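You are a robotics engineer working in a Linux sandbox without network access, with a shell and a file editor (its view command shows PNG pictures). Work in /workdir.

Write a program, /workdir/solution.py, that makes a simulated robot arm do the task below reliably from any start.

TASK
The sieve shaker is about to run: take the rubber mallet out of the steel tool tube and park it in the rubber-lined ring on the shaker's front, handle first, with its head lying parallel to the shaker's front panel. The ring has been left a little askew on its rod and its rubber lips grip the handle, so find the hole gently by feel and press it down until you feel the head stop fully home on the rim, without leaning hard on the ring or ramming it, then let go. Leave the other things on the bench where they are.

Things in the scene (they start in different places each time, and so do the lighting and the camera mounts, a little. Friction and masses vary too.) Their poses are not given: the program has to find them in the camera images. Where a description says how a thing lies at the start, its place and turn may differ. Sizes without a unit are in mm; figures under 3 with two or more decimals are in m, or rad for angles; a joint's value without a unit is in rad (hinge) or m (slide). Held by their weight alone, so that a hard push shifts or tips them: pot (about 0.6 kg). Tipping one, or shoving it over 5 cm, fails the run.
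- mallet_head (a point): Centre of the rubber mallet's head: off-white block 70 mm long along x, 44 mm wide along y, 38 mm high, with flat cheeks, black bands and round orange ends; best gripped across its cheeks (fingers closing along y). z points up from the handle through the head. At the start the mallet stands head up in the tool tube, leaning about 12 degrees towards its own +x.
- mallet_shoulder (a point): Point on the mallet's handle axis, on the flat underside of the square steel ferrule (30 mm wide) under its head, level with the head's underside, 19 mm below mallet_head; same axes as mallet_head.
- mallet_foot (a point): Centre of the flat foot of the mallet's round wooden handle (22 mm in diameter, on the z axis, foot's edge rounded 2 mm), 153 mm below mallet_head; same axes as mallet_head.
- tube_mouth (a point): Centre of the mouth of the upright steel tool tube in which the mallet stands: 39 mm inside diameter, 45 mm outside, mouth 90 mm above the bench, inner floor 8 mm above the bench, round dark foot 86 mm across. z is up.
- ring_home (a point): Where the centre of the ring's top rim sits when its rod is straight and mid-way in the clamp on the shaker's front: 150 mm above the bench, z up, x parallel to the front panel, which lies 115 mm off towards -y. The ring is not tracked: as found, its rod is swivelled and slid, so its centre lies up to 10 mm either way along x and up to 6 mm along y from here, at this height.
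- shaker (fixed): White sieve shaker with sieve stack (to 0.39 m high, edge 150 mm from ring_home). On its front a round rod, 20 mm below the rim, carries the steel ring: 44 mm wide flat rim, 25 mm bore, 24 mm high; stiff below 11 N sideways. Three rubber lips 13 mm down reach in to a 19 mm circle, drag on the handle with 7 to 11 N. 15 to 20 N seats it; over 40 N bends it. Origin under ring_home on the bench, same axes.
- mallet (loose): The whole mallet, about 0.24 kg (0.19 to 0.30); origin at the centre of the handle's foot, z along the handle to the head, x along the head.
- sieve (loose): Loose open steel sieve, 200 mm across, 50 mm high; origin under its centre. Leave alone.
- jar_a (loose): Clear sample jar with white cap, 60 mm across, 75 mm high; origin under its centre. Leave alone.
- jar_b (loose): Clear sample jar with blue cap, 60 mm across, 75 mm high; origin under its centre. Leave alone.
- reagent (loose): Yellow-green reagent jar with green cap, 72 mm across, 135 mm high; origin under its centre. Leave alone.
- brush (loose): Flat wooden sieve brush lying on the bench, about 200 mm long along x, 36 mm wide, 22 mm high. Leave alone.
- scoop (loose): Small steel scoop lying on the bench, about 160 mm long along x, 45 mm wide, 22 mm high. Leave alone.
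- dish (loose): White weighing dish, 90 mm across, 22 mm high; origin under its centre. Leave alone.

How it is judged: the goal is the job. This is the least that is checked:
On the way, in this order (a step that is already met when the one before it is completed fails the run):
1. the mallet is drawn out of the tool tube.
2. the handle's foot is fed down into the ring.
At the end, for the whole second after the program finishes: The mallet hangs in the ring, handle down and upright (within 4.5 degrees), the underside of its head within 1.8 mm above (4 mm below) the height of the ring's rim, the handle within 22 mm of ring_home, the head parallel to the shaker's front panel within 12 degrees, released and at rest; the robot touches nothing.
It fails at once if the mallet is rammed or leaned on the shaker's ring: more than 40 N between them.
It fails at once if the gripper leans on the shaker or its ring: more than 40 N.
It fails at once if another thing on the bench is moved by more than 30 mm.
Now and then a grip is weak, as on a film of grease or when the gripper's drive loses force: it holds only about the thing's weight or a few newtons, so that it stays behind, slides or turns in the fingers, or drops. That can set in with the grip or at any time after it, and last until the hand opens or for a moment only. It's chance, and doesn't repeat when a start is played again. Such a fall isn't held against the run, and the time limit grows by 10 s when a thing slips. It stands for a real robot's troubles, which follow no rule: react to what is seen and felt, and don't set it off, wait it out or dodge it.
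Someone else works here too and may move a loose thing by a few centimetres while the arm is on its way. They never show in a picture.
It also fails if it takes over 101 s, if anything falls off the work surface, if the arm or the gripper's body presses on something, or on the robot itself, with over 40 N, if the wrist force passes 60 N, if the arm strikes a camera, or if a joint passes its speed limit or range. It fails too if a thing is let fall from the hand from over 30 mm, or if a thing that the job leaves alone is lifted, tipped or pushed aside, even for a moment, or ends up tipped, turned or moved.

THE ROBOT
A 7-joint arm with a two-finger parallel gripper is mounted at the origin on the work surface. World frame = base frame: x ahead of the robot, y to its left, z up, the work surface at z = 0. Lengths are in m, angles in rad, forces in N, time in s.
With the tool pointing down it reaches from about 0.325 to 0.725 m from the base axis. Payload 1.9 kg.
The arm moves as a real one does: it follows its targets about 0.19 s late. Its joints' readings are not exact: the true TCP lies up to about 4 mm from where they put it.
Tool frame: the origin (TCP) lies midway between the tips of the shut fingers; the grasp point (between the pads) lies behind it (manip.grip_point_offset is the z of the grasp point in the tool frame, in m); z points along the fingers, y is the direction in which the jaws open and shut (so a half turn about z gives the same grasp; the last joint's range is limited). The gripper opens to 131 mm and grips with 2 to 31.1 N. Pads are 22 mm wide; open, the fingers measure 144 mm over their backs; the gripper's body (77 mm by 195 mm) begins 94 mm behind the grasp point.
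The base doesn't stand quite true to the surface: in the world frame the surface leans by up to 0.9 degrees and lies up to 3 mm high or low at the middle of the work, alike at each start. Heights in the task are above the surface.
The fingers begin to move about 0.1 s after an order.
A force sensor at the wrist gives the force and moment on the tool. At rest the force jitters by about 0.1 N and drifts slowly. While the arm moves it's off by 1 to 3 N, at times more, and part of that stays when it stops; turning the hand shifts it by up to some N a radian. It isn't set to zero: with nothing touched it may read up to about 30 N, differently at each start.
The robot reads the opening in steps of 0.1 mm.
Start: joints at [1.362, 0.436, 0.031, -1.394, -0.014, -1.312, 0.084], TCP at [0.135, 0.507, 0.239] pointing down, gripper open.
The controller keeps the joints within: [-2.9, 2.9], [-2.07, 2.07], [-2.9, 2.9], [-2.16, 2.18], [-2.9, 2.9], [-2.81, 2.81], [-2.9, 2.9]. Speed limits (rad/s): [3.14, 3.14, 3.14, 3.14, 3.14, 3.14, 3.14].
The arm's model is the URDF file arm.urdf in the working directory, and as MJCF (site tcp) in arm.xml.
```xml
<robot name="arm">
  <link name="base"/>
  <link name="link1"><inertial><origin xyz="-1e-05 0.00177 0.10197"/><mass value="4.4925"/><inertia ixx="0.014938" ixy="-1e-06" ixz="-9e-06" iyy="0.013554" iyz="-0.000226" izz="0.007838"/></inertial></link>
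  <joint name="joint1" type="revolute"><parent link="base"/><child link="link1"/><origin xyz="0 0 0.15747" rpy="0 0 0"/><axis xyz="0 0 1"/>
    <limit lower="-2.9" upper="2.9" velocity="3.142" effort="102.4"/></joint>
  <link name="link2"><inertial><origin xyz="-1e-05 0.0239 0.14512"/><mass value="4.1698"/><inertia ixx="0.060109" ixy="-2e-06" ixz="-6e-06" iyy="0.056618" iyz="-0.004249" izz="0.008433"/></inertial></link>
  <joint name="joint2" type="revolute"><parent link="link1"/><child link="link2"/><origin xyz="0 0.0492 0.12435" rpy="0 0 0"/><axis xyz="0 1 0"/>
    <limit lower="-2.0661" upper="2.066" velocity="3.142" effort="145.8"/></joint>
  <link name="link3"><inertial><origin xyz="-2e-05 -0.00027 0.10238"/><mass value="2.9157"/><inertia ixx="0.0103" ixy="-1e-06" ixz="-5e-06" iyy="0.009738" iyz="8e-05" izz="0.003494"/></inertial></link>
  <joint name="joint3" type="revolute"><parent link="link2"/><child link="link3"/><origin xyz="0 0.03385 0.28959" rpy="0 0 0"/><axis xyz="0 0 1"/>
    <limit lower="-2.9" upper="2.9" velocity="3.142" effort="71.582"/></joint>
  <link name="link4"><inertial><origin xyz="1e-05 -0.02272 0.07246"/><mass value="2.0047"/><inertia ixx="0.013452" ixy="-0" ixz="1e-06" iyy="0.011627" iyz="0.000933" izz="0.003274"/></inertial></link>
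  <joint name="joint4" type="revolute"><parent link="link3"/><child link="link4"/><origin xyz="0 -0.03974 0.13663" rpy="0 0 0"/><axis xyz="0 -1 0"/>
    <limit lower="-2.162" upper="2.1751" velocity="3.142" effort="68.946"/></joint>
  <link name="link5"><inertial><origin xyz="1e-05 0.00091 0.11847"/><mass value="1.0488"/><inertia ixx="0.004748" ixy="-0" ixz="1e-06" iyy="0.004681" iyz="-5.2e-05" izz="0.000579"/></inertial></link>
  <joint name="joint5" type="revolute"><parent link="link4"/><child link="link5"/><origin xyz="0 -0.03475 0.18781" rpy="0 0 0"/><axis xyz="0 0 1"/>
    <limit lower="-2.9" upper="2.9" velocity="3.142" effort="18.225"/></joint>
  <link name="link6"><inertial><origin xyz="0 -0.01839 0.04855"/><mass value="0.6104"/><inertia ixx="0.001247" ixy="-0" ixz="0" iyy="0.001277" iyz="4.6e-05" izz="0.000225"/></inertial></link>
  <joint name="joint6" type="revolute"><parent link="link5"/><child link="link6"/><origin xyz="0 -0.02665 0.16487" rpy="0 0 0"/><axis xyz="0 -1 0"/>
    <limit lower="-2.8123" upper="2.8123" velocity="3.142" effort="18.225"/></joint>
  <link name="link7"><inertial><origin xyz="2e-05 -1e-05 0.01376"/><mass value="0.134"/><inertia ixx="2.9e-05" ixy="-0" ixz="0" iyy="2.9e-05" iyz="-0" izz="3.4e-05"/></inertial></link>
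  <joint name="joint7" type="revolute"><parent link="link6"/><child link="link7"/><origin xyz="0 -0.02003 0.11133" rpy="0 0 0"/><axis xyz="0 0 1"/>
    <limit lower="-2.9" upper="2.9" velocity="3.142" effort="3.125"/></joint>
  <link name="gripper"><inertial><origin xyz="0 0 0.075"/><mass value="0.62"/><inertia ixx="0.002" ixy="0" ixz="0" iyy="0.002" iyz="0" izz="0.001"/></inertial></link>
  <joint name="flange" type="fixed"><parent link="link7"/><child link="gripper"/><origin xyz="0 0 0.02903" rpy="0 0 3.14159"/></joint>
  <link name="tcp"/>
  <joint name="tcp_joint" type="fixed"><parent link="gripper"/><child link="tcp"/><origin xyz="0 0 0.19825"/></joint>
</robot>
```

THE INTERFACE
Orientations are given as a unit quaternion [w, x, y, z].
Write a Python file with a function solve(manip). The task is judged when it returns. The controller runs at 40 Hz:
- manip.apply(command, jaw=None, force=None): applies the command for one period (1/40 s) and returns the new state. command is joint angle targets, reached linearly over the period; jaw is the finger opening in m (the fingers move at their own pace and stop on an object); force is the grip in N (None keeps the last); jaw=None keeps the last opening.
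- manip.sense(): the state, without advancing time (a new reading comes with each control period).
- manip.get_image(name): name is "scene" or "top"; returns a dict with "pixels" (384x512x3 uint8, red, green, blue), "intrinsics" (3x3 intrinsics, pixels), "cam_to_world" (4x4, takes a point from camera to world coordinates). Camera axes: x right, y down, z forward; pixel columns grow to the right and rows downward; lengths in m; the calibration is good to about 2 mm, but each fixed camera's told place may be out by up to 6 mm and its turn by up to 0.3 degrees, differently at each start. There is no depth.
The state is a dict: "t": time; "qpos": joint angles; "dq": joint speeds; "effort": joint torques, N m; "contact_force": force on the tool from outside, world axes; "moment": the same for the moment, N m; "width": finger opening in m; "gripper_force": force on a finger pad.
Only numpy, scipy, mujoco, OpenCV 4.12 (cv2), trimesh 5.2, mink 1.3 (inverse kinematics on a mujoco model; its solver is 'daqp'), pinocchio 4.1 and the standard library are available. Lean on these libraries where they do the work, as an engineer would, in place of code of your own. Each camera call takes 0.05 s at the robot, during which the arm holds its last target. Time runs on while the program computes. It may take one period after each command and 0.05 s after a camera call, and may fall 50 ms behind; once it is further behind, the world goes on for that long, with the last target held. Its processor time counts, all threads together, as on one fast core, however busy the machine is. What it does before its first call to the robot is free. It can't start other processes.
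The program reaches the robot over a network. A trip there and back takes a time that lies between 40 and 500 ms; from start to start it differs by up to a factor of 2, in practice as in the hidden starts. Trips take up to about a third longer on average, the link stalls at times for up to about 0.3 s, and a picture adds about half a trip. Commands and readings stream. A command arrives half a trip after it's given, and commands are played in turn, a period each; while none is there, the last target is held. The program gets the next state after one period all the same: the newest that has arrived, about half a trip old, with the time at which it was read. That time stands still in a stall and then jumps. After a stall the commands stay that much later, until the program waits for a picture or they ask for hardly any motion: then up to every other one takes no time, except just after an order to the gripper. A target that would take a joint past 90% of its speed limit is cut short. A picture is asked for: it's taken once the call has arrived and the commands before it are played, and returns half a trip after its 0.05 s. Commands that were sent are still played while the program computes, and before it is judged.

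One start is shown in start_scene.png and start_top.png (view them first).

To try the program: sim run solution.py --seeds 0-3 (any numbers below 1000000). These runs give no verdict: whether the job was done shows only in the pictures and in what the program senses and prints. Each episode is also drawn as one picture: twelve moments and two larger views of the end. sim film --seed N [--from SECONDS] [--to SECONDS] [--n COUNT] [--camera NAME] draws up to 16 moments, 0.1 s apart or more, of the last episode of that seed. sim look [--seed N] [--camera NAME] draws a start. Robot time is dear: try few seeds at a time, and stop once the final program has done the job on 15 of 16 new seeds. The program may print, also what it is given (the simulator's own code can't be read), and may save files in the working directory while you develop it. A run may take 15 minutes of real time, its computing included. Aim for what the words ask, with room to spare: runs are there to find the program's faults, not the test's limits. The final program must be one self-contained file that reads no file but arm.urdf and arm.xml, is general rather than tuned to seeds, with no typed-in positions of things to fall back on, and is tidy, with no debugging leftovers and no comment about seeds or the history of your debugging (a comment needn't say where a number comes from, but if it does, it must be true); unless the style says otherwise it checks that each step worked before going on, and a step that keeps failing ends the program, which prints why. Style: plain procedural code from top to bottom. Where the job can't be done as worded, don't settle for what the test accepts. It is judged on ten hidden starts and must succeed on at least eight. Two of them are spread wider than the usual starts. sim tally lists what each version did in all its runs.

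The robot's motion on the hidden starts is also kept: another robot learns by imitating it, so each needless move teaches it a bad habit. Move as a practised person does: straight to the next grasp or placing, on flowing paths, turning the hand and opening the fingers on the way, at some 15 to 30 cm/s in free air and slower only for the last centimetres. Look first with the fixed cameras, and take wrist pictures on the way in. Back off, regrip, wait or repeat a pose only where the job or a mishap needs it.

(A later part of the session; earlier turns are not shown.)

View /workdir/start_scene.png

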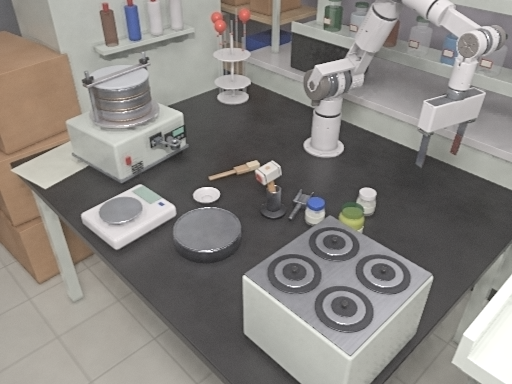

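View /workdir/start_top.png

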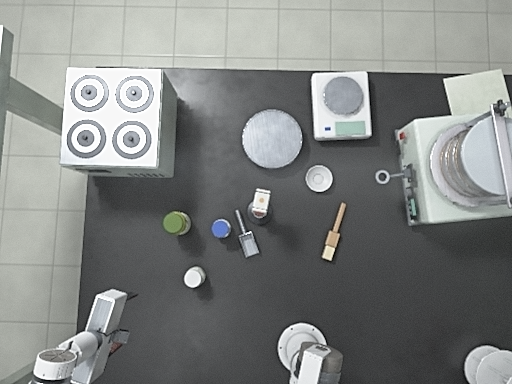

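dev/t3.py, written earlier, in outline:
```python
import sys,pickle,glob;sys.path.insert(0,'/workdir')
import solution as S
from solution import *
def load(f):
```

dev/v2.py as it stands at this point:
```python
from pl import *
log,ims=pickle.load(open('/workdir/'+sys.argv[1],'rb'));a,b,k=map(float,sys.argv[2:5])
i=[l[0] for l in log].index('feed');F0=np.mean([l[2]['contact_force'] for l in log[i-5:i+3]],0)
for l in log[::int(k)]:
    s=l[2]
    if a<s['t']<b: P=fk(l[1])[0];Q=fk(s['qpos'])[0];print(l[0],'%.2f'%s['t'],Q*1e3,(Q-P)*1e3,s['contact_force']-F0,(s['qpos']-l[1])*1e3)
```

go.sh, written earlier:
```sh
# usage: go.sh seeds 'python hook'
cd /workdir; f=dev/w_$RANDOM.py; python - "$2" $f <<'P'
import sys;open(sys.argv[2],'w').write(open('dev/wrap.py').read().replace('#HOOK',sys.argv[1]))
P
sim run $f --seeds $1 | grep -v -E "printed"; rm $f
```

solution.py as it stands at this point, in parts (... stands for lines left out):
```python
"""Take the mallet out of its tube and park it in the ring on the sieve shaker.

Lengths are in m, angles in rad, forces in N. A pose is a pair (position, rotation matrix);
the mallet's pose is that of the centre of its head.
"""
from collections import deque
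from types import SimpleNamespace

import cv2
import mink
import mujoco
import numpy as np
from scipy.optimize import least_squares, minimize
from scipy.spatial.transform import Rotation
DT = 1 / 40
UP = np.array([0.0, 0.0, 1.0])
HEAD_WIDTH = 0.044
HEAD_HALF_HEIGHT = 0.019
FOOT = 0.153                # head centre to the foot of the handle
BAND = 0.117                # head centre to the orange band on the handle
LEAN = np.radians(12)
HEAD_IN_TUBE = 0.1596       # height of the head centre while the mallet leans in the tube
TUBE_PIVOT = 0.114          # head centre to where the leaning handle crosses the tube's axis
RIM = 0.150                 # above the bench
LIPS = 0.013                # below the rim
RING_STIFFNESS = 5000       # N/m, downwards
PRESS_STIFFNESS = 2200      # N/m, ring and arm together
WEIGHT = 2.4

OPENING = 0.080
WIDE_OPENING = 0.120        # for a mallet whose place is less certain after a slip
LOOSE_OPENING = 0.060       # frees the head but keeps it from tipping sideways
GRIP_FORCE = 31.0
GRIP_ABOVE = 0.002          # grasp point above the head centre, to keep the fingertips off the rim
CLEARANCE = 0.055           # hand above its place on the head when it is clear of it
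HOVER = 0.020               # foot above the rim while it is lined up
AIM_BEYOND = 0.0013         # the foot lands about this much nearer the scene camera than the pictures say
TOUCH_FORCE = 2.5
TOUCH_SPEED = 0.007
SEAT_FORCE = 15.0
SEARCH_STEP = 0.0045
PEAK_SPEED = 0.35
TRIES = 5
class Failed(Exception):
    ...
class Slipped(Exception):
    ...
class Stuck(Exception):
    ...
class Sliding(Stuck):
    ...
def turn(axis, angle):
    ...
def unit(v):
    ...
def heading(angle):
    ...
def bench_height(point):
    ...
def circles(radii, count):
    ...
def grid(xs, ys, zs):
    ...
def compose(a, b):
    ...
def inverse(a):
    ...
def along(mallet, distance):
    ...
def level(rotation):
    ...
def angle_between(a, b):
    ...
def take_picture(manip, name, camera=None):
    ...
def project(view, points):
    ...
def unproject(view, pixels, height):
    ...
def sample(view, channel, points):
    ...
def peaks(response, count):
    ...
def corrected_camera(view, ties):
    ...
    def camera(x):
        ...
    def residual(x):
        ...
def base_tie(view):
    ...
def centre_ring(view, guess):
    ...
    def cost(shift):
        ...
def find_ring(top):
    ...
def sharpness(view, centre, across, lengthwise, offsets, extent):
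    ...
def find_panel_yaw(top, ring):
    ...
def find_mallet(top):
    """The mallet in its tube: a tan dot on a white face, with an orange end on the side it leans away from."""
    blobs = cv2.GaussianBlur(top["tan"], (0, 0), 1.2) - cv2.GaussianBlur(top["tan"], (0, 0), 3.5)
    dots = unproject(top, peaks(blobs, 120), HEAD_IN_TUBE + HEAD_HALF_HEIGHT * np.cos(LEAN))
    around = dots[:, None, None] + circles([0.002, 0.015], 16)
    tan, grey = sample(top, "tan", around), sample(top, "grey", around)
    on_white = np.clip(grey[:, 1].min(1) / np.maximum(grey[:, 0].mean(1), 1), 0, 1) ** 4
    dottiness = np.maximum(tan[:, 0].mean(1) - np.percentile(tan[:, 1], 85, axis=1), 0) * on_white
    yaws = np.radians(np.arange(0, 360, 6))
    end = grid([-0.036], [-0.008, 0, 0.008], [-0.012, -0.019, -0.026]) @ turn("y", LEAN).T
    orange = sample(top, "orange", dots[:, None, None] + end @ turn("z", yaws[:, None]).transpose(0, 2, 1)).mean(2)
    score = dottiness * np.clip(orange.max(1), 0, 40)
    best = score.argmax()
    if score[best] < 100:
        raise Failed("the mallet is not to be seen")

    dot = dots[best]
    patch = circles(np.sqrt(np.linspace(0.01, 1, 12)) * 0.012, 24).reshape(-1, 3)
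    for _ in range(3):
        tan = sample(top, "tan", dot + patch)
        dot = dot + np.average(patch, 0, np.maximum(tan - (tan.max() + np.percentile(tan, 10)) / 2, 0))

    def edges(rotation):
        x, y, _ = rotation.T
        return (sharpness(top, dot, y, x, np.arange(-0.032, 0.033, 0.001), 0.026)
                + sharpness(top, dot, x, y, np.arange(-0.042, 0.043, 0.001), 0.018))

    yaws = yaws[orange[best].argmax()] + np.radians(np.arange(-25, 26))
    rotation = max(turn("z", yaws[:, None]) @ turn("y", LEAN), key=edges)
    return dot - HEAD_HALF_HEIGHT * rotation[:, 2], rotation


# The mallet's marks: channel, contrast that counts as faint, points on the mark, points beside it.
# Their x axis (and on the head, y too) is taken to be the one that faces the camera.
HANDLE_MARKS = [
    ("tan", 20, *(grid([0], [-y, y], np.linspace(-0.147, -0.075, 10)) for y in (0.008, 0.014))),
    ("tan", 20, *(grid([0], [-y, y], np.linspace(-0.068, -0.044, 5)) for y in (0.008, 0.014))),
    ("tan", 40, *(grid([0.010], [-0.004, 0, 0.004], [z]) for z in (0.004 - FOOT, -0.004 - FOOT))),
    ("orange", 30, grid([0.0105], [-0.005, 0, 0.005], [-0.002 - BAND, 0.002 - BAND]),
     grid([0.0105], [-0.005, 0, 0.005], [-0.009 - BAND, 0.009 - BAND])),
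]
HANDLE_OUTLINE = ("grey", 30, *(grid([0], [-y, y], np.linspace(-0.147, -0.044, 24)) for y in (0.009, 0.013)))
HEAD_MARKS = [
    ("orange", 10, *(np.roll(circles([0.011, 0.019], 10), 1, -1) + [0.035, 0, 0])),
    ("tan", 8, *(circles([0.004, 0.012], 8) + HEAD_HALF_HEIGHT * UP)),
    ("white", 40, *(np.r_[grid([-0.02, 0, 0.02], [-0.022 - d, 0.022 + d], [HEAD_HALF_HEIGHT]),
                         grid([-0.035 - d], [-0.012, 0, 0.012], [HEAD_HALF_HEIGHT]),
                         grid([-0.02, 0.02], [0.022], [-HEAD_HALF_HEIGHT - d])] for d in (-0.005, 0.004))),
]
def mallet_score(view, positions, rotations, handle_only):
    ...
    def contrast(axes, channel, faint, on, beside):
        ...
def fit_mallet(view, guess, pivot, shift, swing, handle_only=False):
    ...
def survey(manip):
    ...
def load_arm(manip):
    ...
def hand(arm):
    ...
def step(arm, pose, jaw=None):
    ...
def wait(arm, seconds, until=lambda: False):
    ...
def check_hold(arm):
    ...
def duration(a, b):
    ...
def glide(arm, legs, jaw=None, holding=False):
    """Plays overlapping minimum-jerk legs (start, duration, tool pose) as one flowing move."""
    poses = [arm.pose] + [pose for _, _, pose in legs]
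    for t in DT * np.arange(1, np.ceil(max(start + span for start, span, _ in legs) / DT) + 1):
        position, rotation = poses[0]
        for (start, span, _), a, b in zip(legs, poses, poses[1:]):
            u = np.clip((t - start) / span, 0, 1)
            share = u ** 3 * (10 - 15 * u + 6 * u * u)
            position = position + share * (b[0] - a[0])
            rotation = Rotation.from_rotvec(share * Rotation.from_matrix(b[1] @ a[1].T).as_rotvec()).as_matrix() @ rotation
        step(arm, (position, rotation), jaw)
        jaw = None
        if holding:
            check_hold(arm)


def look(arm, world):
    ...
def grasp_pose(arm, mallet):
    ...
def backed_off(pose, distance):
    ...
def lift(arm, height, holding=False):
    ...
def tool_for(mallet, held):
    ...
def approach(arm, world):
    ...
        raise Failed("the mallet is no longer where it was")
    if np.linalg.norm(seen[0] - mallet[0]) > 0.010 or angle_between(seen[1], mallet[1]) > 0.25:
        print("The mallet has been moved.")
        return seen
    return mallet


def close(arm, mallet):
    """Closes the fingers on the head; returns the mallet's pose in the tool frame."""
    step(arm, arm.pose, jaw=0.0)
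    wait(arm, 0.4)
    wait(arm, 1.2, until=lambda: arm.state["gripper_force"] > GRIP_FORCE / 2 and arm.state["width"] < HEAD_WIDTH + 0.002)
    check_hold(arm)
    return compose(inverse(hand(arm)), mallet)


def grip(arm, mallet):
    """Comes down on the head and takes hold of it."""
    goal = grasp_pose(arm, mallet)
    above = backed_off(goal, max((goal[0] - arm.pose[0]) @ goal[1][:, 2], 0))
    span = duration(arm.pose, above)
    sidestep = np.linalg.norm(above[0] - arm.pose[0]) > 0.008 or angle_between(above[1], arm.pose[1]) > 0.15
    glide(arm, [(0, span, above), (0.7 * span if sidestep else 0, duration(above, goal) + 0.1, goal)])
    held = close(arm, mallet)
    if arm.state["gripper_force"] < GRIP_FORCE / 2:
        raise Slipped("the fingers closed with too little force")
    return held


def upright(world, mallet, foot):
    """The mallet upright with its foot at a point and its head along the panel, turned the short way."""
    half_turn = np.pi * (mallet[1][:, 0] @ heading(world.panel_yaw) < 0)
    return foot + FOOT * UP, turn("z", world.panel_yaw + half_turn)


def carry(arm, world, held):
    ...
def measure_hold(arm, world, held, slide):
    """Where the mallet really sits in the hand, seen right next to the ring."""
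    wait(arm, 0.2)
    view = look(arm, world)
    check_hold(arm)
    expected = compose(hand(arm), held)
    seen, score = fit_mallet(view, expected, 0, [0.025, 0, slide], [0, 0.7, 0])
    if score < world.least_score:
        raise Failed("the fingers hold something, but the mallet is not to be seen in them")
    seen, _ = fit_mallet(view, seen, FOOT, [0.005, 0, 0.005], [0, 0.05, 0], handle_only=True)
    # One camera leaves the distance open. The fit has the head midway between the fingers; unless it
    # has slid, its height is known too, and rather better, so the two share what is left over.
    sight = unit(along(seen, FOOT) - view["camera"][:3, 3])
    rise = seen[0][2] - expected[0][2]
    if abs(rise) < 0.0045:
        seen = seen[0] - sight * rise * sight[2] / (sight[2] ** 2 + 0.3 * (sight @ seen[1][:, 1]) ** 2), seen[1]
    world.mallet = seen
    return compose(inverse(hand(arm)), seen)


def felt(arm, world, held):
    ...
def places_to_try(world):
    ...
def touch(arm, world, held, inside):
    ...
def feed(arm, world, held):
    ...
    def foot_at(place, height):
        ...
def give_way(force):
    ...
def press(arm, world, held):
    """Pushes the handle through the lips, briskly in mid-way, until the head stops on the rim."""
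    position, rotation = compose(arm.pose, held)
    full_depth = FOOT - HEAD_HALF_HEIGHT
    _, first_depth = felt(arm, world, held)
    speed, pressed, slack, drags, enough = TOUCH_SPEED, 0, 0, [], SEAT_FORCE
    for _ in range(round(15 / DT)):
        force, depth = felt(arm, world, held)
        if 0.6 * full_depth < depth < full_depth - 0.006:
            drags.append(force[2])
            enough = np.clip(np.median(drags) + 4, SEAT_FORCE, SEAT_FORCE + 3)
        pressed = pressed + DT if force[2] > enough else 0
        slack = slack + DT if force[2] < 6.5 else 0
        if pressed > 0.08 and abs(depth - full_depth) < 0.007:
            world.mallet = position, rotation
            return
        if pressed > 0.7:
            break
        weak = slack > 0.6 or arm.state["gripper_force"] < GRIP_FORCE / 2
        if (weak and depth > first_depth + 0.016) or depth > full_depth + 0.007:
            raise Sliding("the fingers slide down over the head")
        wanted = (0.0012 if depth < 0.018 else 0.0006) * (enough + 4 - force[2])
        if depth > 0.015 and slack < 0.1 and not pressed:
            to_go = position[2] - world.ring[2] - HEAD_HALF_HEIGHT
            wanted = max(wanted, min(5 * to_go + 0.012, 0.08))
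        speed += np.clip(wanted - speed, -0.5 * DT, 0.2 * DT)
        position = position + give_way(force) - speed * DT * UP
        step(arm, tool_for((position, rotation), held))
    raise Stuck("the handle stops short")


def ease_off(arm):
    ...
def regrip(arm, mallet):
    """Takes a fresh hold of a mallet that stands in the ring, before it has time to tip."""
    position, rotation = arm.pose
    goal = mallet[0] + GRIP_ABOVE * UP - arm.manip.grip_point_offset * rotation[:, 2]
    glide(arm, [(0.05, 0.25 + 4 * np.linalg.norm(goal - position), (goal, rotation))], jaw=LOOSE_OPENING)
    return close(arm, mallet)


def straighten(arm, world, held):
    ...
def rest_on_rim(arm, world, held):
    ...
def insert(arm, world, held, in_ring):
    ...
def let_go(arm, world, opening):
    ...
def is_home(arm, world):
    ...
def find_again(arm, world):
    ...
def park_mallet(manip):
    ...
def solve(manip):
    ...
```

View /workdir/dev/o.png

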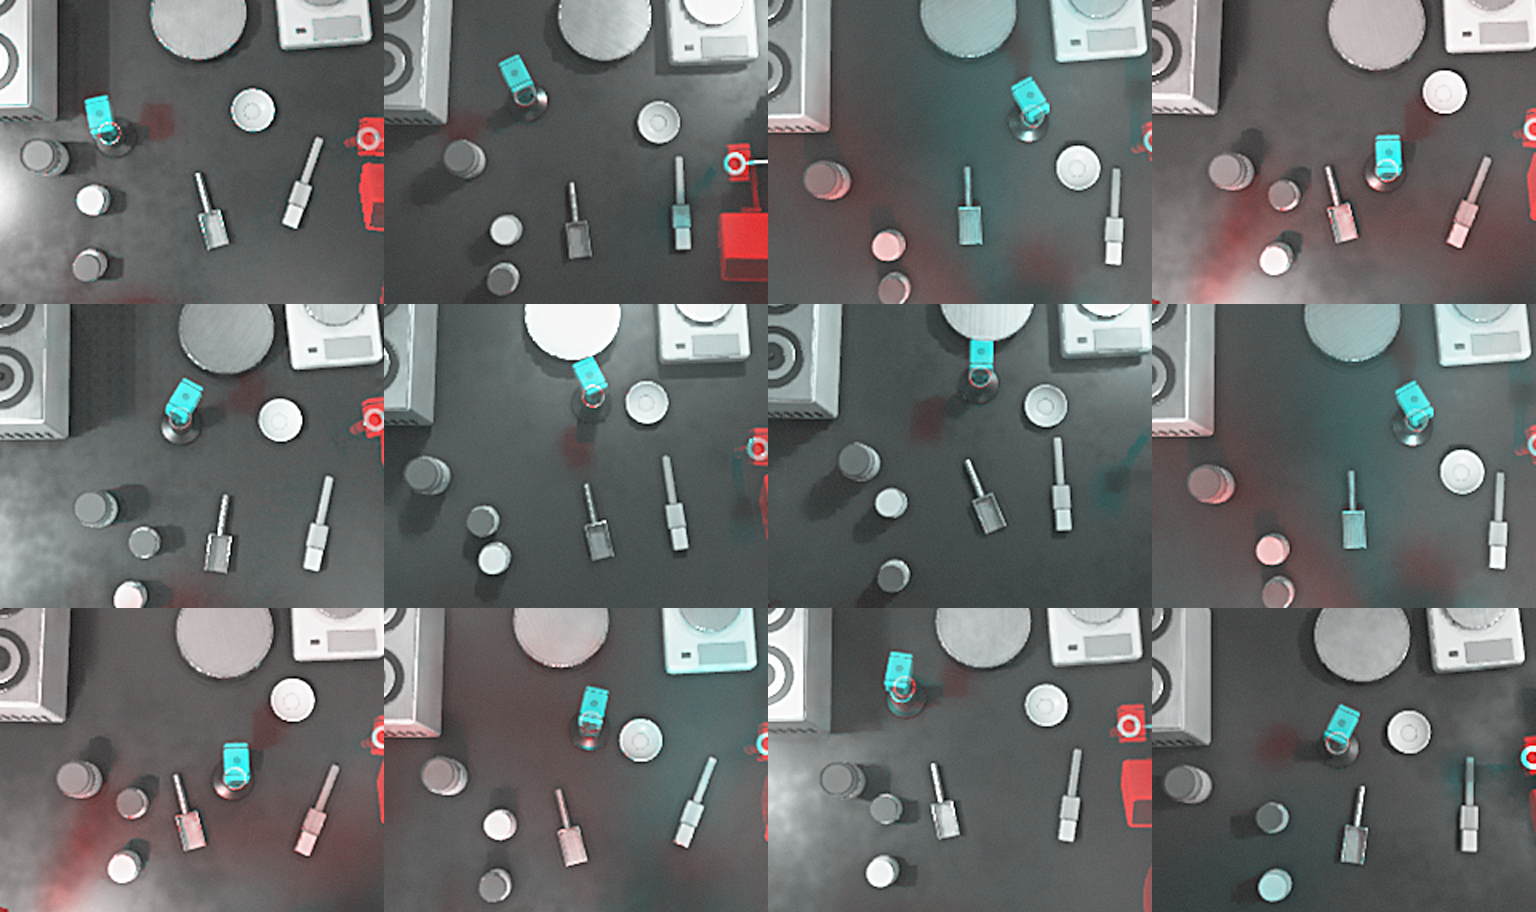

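```bash
cd /workdir; cat > dev/tb.py <<'E'
import sys;sys.path.insert(0,'/workdir/dev')
from t3 import *
T=[]
for f in ('16086364015','14643054646','14400649654','14639801538'):
    log,ims,w,V=load('dev/r/'+f+'.pkl');t=along(w.mallet,TUBE_PIVOT);u=project(V[0],t+.02*UP);row=[]
    for im in (ims[1],ims[2],ims[3],ims[-1]):
        row.append(cv2.resize(cv2.getRectSubPix(im[1]['pixels'],(56,72),tuple(map(float,u)))[...,::-1],None,fx=5,fy=5,interpolation=cv2.INTER_CUBIC))
        cv2.line(row[-1],(140,0),(140,360),(0,255,0));cv2.line(row[-1],(0,300),(280,300),(0,255,0))
    T.append(np.hstack(row))
cv2.imwrite('dev/o.png',np.vstack(T))
E
python dev/tb.py; cd dev; python v2.py dev/r/16086364015.pkl 5.7 6.5 1
```

View /workdir/dev/o.png

```text
close 5.71 [592.43 125.29 151.38] [-0.02  0.15  1.67] [-0.06 -0.02  2.16] [ 0.1  -1.12  0.17  3.04 -0.02 -4.56 -0.01]
close 5.72 [592.47 125.29 151.21] [0.02 0.15 1.5 ] [-0.12  0.19  2.43] [ 0.1  -1.04  0.16  2.67 -0.03 -3.89  0.  ]
close 5.76 [592.57 125.31 150.95] [0.12 0.16 1.25] [-0.72  0.17  2.43] [ 0.11 -0.93  0.14  2.09 -0.04 -2.79  0.01]
close 5.78 [592.6  125.32 150.79] [0.15 0.18 1.09] [-0.71 -0.12  2.3 ] [ 0.11 -0.86  0.14  1.73 -0.04 -2.17 -0.01]
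close 5.80 [592.62 125.31 150.69] [0.17 0.17 0.99] [-0.6  -0.2   2.19] [ 0.1  -0.81  0.13  1.53 -0.05 -1.83 -0.  ]
close 5.83 [592.56 125.1  150.59] [ 0.11 -0.04  0.89] [-0.96 -0.66  2.73] [ 0.1  -0.74  0.2   1.27 -0.75 -1.83  0.16]
close 5.84 [592.62 125.17 150.56] [0.17 0.03 0.85] [-0.46 -0.44  2.78] [ 0.09 -0.74 -0.02  1.2  -0.21 -1.43 -0.35]
carry 5.87 [592.62 125.12 150.58] [ 0.16 -0.02  0.86] [-0.33 -0.18  2.97] [ 0.01 -0.82 -0.    1.07 -0.23 -1.34 -0.29]
carry 5.88 [592.62 125.09 150.58] [ 0.16 -0.05  0.76] [-0.6  -0.86  3.04] [-0.   -0.79 -0.02  0.81 -0.25 -0.99 -0.06]
carry 5.91 [592.63 125.09 150.57] [ 0.18 -0.05  0.48] [-0.46 -0.35  3.54] [-0.02 -0.58 -0.    0.35 -0.25 -0.25 -0.16]
carry 5.96 [592.66 125.09 150.55] [ 0.21 -0.05 -0.03] [0.23 0.71 2.99] [ 0.03 -0.17 -0.03 -0.45 -0.34  1.08 -0.13]
carry 5.97 [592.67 125.1  150.54] [ 0.22 -0.04 -0.82] [-0.06  0.84  3.79] [ 0.04  0.48 -0.06 -1.64 -0.28  2.98 -0.17]
carry 6.00 [592.67 125.1  150.54] [ 0.22 -0.04 -1.93] [0.59 1.53 2.62] [ 0.02  1.41 -0.11 -3.28 -0.16  5.59  0.06]
carry 6.03 [592.49 125.45 150.22] [ 0.04  0.31 -3.73] [-1.91 -2.26  2.19] [-0.03  2.9   0.24 -5.81  0.54  9.27 -0.33]
carry 6.06 [590.61 125.46 149.41] [-1.85  0.32 -6.4 ] [-5.46 -1.94  4.26] [  0.31   4.91   0.17 -10.1    1.63  10.51   0.11]
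carry 6.08 [588.98 125.65 148.63] [-3.47  0.51 -9.47] [-8.92  0.36  7.65] [  0.58   7.24   0.39 -14.92   2.69  13.36  -0.25]
carry 6.11 [590.4  125.4  148.71] [ -2.01   0.25 -12.09] [-1.99 -0.74  0.6 ] [  0.63  10.18   0.21 -17.7    0.9   22.04  -0.81]
carry 6.12 [590.93 125.4  148.63] [ -1.37   0.23 -15.31] [-1.49 -0.48  0.35] [ -0.31  13.68   0.69 -20.83   1.24  29.21  -0.56]
carry 6.16 [592.04 125.26 148.4 ] [ -0.07   0.05 -19.11] [-0.23  0.15 -0.81] [ -1.9   18.51   0.91 -23.29   2.26  37.85  -0.94]
carry 6.18 [592.5  125.08 148.41] [  0.68  -0.2  -23.09] [ 0.17 -0.35  0.27] [ -3.47  24.48   1.66 -24.21   2.56  42.98  -2.38]
carry 6.21 [592.25 125.09 148.38] [  0.84  -0.27 -27.52] [-0.77 -0.25 -0.07] [ -5.27  31.26   2.67 -24.84   3.88  46.32  -3.81]
carry 6.23 [592.15 125.23 148.37] [  1.26  -0.25 -32.31] [-0.76 -0.07 -0.59] [ -7.53  39.35   4.03 -24.05   5.54  48.94  -5.75]
carry 6.25 [592.24 125.31 148.4 ] [  1.99  -0.3  -37.42] [-0.35 -0.   -0.34] [-10.49  48.84   5.69 -21.69   7.51  50.62  -8.22]
carry 6.28 [592.3  125.41 148.45] [  2.81  -0.37 -42.85] [-0.1  -0.06 -0.95] [-14.12  59.6    7.6  -17.89  10.19  50.95 -10.97]
carry 6.30 [592.24 125.4  148.49] [  3.61  -0.57 -48.59] [-0.06  0.16 -2.27] [-18.47  71.43   9.7  -13.02  13.52  49.94 -14.31]
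carry 6.32 [592.22 125.33 148.57] [  4.56  -0.84 -54.55] [ 0.36  0.27 -2.99] [-23.3   84.14  11.96  -7.23  17.11  48.2  -18.14]
carry 6.35 [592.12 125.13 148.93] [  5.52  -1.27 -60.45] [ 0.45  0.12 -3.41] [-28.69  97.66  14.4    0.17  20.93  44.25 -22.45]
carry 6.38 [592.   125.01 149.62] [  6.53  -1.63 -66.2 ] [ 0.28 -0.08 -4.04] [-34.43 111.24  17.02   8.15  25.25  39.48 -27.11]
carry 6.40 [591.89 124.95 150.86] [  7.6   -1.95 -71.56] [-0.03 -0.1  -4.2 ] [-40.44 124.59  19.75  16.89  29.95  33.6  -32.08]
carry 6.42 [591.81 124.93 152.61] [  8.75  -2.23 -76.48] [ 0.66  0.74 -3.62] [-46.71 137.49  22.54  26.08  35.04  26.95 -37.29]
carry 6.46 [591.76 124.98 155.63] [  9.94  -2.45 -80.18] [ 0.27 -0.35 -3.91] [-53.09 148.83  25.31  36.1   40.49  18.58 -42.56]
carry 6.46 [591.76 124.98 155.63] [ 11.18  -2.72 -86.9 ] [ 0.27 -0.35 -3.91] [-59.67 163.19  28.06  42.5   46.13  16.17 -48.08]
carry 6.48 [591.81 124.89 158.25] [ 12.45  -3.07 -90.96] [ 0.14  0.62 -2.93] [-66.08 174.19  30.5   50.71  51.67   9.98 -53.25]
```

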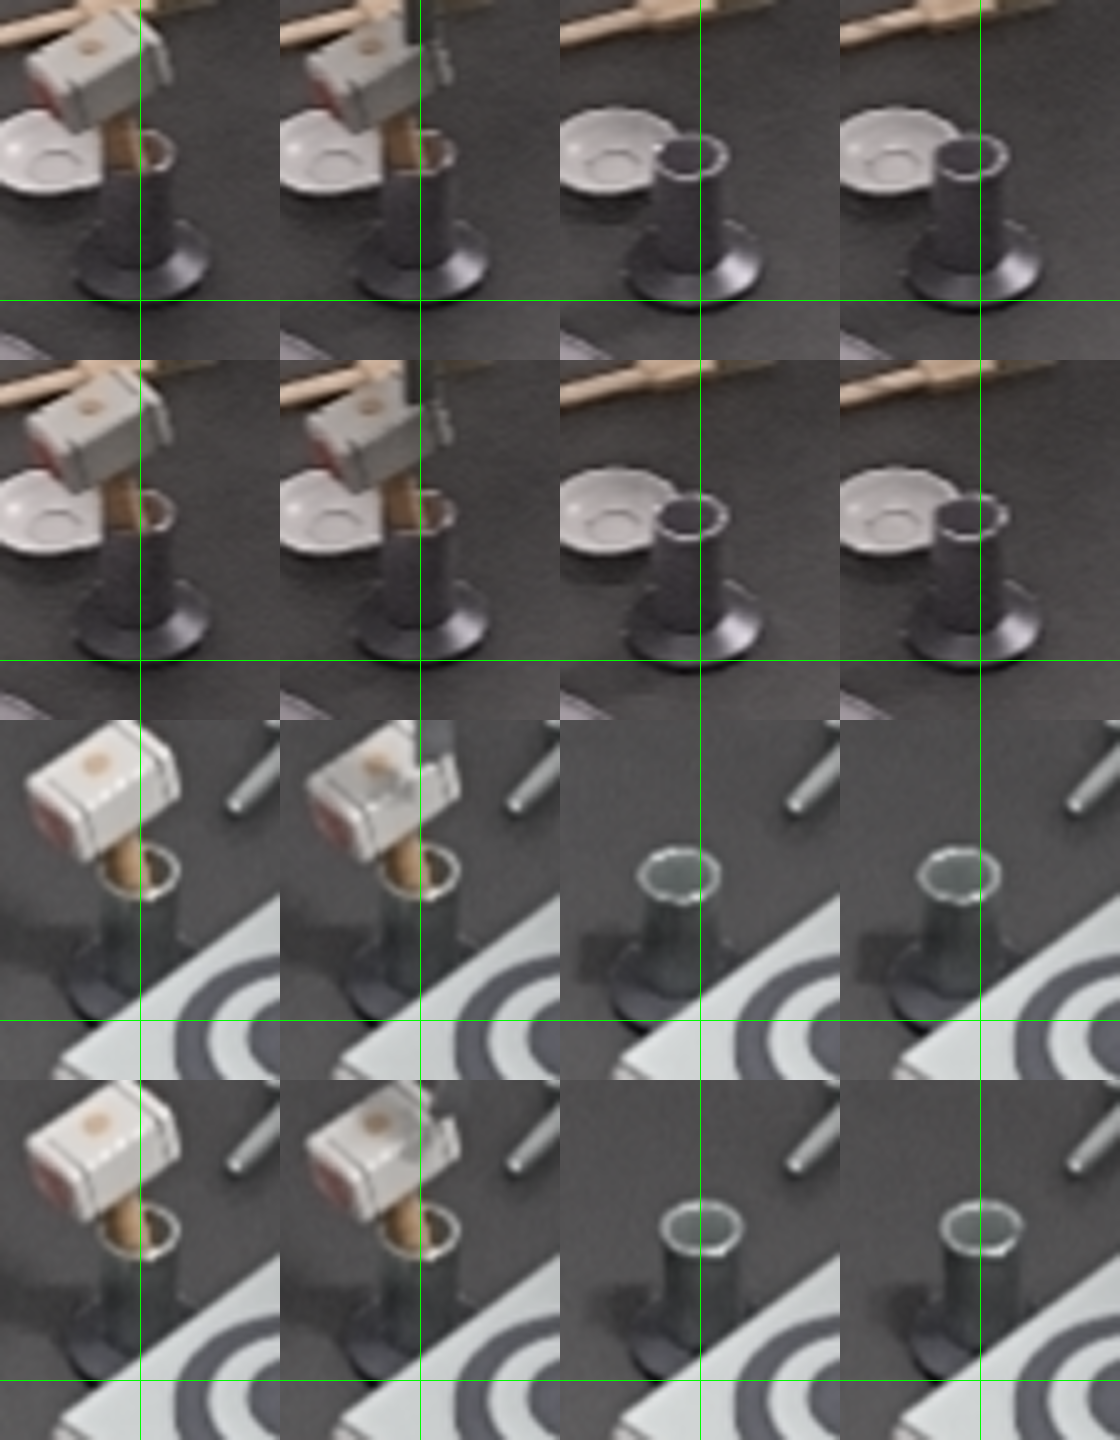

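```bash
cd /workdir; python - <<'E'
s=open('solution.py').read()
def rep(a,b):
    global s
    assert s.count(a)==1,(s.count(a),a);s=s.replace(a,b)
a=s.index('def close(');b=s.index('def upright')
s=s[:a]+'''def firm(arm):
    return arm.state["gripper_force"] > GRIP_FORCE / 2


def close(arm, mallet, rise):
    """Closes the fingers on the head and takes its weight; returns the mallet's pose in the tool frame."""
    glide(arm, [(0, 0.4, (arm.pose[0] + rise * UP, arm.pose[1]))], jaw=0.0)
    wait(arm, 1.2, until=lambda: firm(arm) and arm.state["width"] < HEAD_WIDTH + 0.002)
    check_hold(arm)
    return compose(inverse(hand(arm)), mallet)


def grip(arm, mallet):
    """Comes down on the head and takes hold of it."""
    goal = grasp_pose(arm, mallet)
    above = backed_off(goal, max((goal[0] - arm.pose[0]) @ goal[1][:, 2], 0))
    span = duration(arm.pose, above)
    sidestep = np.linalg.norm(above[0] - arm.pose[0]) > 0.008 or angle_between(above[1], arm.pose[1]) > 0.15
    glide(arm, [(0, span, above), (0.7 * span if sidestep else 0, duration(above, goal) + 0.1, goal)])
    held = close(arm, mallet, rise=0.004)
    if not firm(arm):
        raise Slipped("the fingers closed with too little force")
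    return held


'''+s[b:]
rep('return close(arm, mallet)','return close(arm, mallet, rise=0)')
rep('arm.state["gripper_force"] < GRIP_FORCE / 2','not firm(arm)')
rep('''    # One camera leaves the distance open. The fit has the head midway between the fingers; unless it
    # has slid, its height is known too, and rather better, so the two share what is left over.
''','''    # One camera leaves the distance open. The fit settles it by keeping the head midway between the fingers.
    # Unless the mallet has slid, its height tells the distance too, so the two estimates are blended.
''')
rep('''                         grid([-0.035 - d]''','''                          grid([-0.035 - d]''')
rep('''                         grid([-0.02, 0.02], [0.022]''','''                          grid([-0.02, 0.02], [0.022]''')
rep('''            rotation = Rotation.from_rotvec(share * Rotation.from_matrix(b[1] @ a[1].T).as_rotvec()).as_matrix() @ rotation
''','''            rotation = (Rotation.from_matrix(b[1] @ a[1].T) ** share).as_matrix() @ rotation
''')
rep('''the mallet's pose is that of the centre of its head.
''','''the mallet's pose is that of the centre of its head, and `held` is that pose in the tool frame.
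The steps are in park_mallet, at the end.
''')
rep('''        """The rim''' if False else '''WEIGHT = 2.4\n''','''WEIGHT = 2.4                # of the mallet\n''')
open('solution.py','w').write(s)
E
awk 'length>120{print FILENAME": "FNR}' solution.py; sed -n 338,420p solution.py; bash dev/go.sh 6,13,39,40 ""
```

```text


# ---------------------------------------------------------------- moving the arm

def load_arm(manip):
    """The arm's model and the inverse kinematics that go with it."""
    model = mujoco.MjModel.from_xml_path("arm.xml")
    posture = mink.PostureTask(model, 0.01 * np.array([0, 0, 1, 0, 1, 0, 0]))
    posture.set_target(np.zeros(7))
    return SimpleNamespace(
        manip=manip, commanded=mink.Configuration(model), measured=mink.Configuration(model),
        tasks=[mink.FrameTask("tcp", "site", position_cost=1, orientation_cost=0.5), posture],
        limits=[mink.ConfigurationLimit(model), mink.VelocityLimit(model, {f"joint{i}": 1.1 for i in range(1, 8)})],
        forces=deque(maxlen=8))


def hand(arm):
    """The tool's pose as last read."""
    arm.measured.update(arm.state["qpos"])
    pose = arm.measured.get_transform_frame_to_world("tcp", "site")
    return pose.translation(), pose.rotation().as_matrix()


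def step(arm, pose, jaw=None):
    """Commands a tool pose for one period."""
    arm.tasks[0].set_target(mink.SE3.from_rotation_and_translation(mink.SO3.from_matrix(pose[1]), pose[0]))
    for _ in range(2):
        velocity = mink.solve_ik(arm.commanded, arm.tasks, DT, "daqp", damping=1e-4, limits=arm.limits)
        arm.commanded.integrate_inplace(velocity, DT)
    arm.pose = pose
    arm.state = arm.manip.apply(arm.commanded.q, jaw, None if jaw is None else GRIP_FORCE)
    arm.forces.append(arm.state["contact_force"])


def wait(arm, seconds, until=lambda: False):
    for _ in range(round(seconds / DT)):
        if until():
            return
        step(arm, arm.pose)


def check_hold(arm):
    if abs(arm.state["width"] - HEAD_WIDTH) > 0.004:
        raise Slipped(f"the fingers are {arm.state['width'] * 1000:.0f} mm apart, not on the head's cheeks")


def duration(a, b):
    """The time for a smooth move between two poses."""
    return max(0.6, 1.875 * np.linalg.norm(a[0] - b[0]) / PEAK_SPEED, 1.3 * angle_between(a[1], b[1]))


def glide(arm, legs, jaw=None, holding=False):
    """Plays overlapping minimum-jerk legs (start, duration, tool pose) as one flowing move."""
    poses = [arm.pose] + [pose for _, _, pose in legs]
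    for t in DT * np.arange(1, np.ceil(max(start + span for start, span, _ in legs) / DT) + 1):
        position, rotation = poses[0]
        for (start, span, _), a, b in zip(legs, poses, poses[1:]):
            u = np.clip((t - start) / span, 0, 1)
            share = u ** 3 * (10 - 15 * u + 6 * u * u)
            position = position + share * (b[0] - a[0])
            rotation = (Rotation.from_matrix(b[1] @ a[1].T) ** share).as_matrix() @ rotation
        step(arm, (position, rotation), jaw)
        jaw = None
        if holding:
            check_hold(arm)


def look(arm, world):
    view = take_picture(arm.manip, "scene", world.camera)
    arm.state = arm.manip.sense()
    return view


# ---------------------------------------------------------------- the job

def grasp_pose(arm, mallet):
    """The tool across the head's cheeks, pointing down, and a little outwards where the reach is long."""
    outwards = mallet[0] * [1, 1, 0]
    down = unit(outwards) * max(np.linalg.norm(outwards) - 0.63, 0) * 3 - UP
    swing = np.arctan2(outwards[1], outwards[0]) - np.arctan2(arm.pose[0][1], arm.pose[0][0])
    y = mallet[1][:, 1] * np.sign(mallet[1][:, 1] @ turn("z", swing) @ arm.pose[1][:, 1])
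    z = unit(down - y * (y @ down))
    return mallet[0] + GRIP_ABOVE * UP - arm.manip.grip_point_offset * z, np.c_[np.cross(y, z), y, z]
seed 6: ran (23.82 s, 0.14 s of it while the program computed)
  peaks (forces smoothed over 0.04 s; joint_speed as a share of its limit): {'wrist_N': 20.33, 'joint_speed': 0.27}
    . fit_mallet ('4.2', ([3.08, 1.72, 0.  ]), ([0., 0., 0.]))
    . fit_mallet ('3.2', ([-0.6 , -1.92,  0.  ]), ([-1.42,  0.  ,  6.69]))
    . fit_mallet ('4.4', ([ 9.58, -0.75,  1.75]), ([0.  , 2.05, 0.  ]))
    . fit_mallet ('4.9', ([ 0.27, -0.02,  1.26]), ([-0.  ,  0.14,  0.  ]))
    . touch (11.475, np.float64(2.2), ([ -0.15,  -0.91, 149.45]))
    . touch (13.6333, None, ([ -3.21,  -4.84, 146.28]))
    . press (18.1417, ([-0.19, -5.35, 14.87]), ([-4.29,  3.68, 17.9 ]))
    . fit_mallet ('4.5', ([-0.07,  0.09,  0.23]), ([-0.16, -0.14,  1.78]))
    The mallet is parked in the ring.
    dev/r/16811395336.pkl
seed 13: ran (29.82 s, 0.15 s of it while the program computed)
  peaks (forces smoothed over 0.04 s; joint_speed as a share of its limit): {'wrist_N': 21.68, 'joint_speed': 0.31}
    . fit_mallet ('5.5', ([-3.86, -1.57,  0.  ]), ([0., 0., 0.]))
    . fit_mallet ('4.7', ([-0.51, -0.24,  0.  ]), ([-0.65,  0.  ,  3.05]))
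    . fit_mallet ('6.5', ([-3.36, -0.03, -0.29]), ([0.  , 1.72, 0.  ]))
    . fit_mallet ('5.9', ([-0.32, -0.  , -0.26]), ([ 0.  , -0.67, -0.  ]))
    . touch (11.725, np.float64(0.9), ([  0.18,  -0.91, 150.75]))
    . touch (13.425, np.float64(-0.2), ([ -2.53,  -4.84, 152.11]))
    . touch (15.3417, np.float64(0.1), ([  2.76,   2.79, 151.52]))
    . touch (17.1667, np.float64(-0.6), ([  2.25,  -5.01, 152.13]))
    . touch (19.3, None, ([ -5.03,  -0.77, 148.92]))
    . press (23.975, ([-2.27, -0.38, 16.74]), ([-4.44,  2.73, 18.1 ]))
    . fit_mallet ('5.4', ([-0.44, -0.28,  1.18]), ([ 0.45, -0.79,  5.04]))
    The mallet is parked in the ring.
    dev/r/16821471648.pkl
seed 39: ran (20.68 s, 0.21 s of it while the program computed)
  peaks (forces smoothed over 0.04 s; joint_speed as a share of its limit): {'wrist_N': 18.02, 'joint_speed': 0.29}
    . fit_mallet ('4.8', ([2.66, 3.64, 0.  ]), ([0., 0., 0.]))
    . fit_mallet ('4.3', ([1.55, 1.51, 0.  ]), ([-0.03,  0.  ,  0.13]))
    . fit_mallet ('6.0', ([-1.18,  0.12, -0.31]), ([0. , 0.3, 0. ]))
    . fit_mallet ('4.1', ([-0.62,  0.07,  0.2 ]), ([ 0.  , -0.24, -0.  ]))
    . touch (11.1333, None, ([ -0.74,  -1.07, 146.97]))
    . press (15.3, ([ 0.5 , -0.99, 16.07]), ([-4.6 ,  2.95, 17.04]))
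    . fit_mallet ('5.6', ([-0.87, -0.36,  0.2 ]), ([ 0.8 , -1.46,  0.12]))
    The mallet is parked in the ring.
    dev/r/16812169689.pkl
seed 40: ran (21.24 s, 0.08 s of it while the program computed)
  peaks (forces smoothed over 0.04 s; joint_speed as a share of its limit): {'wrist_N': 17.21, 'joint_speed': 0.26}
    . fit_mallet ('5.5', ([2.87, 3.43, 0.  ]), ([0., 0., 0.]))
    . fit_mallet ('5.0', ([0.25, 1.58, 0.  ]), ([ 0.09,  0.  , -0.4 ]))
    . fit_mallet ('5.7', ([-0.63,  0.15, -1.14]), ([-0.  ,  1.81, -0.  ]))
    . fit_mallet ('6.0', ([-0.89,  0.21, -0.02]), ([-0.  , -0.71,  0.  ]))
    . touch (11.1583, None, ([ -0.9 ,  -1.7 , 146.81]))
    . press (15.3833, ([ 2.29, -0.1 , 15.89]), ([-2.85,  1.44, 16.53]))
    . fit_mallet ('4.9', ([-0.32, -1.31,  1.69]), ([ 2.29,  0.1 , -5.73]))
    The mallet is parked in the ring.
    dev/r/16812828678.pkl
4 run
```

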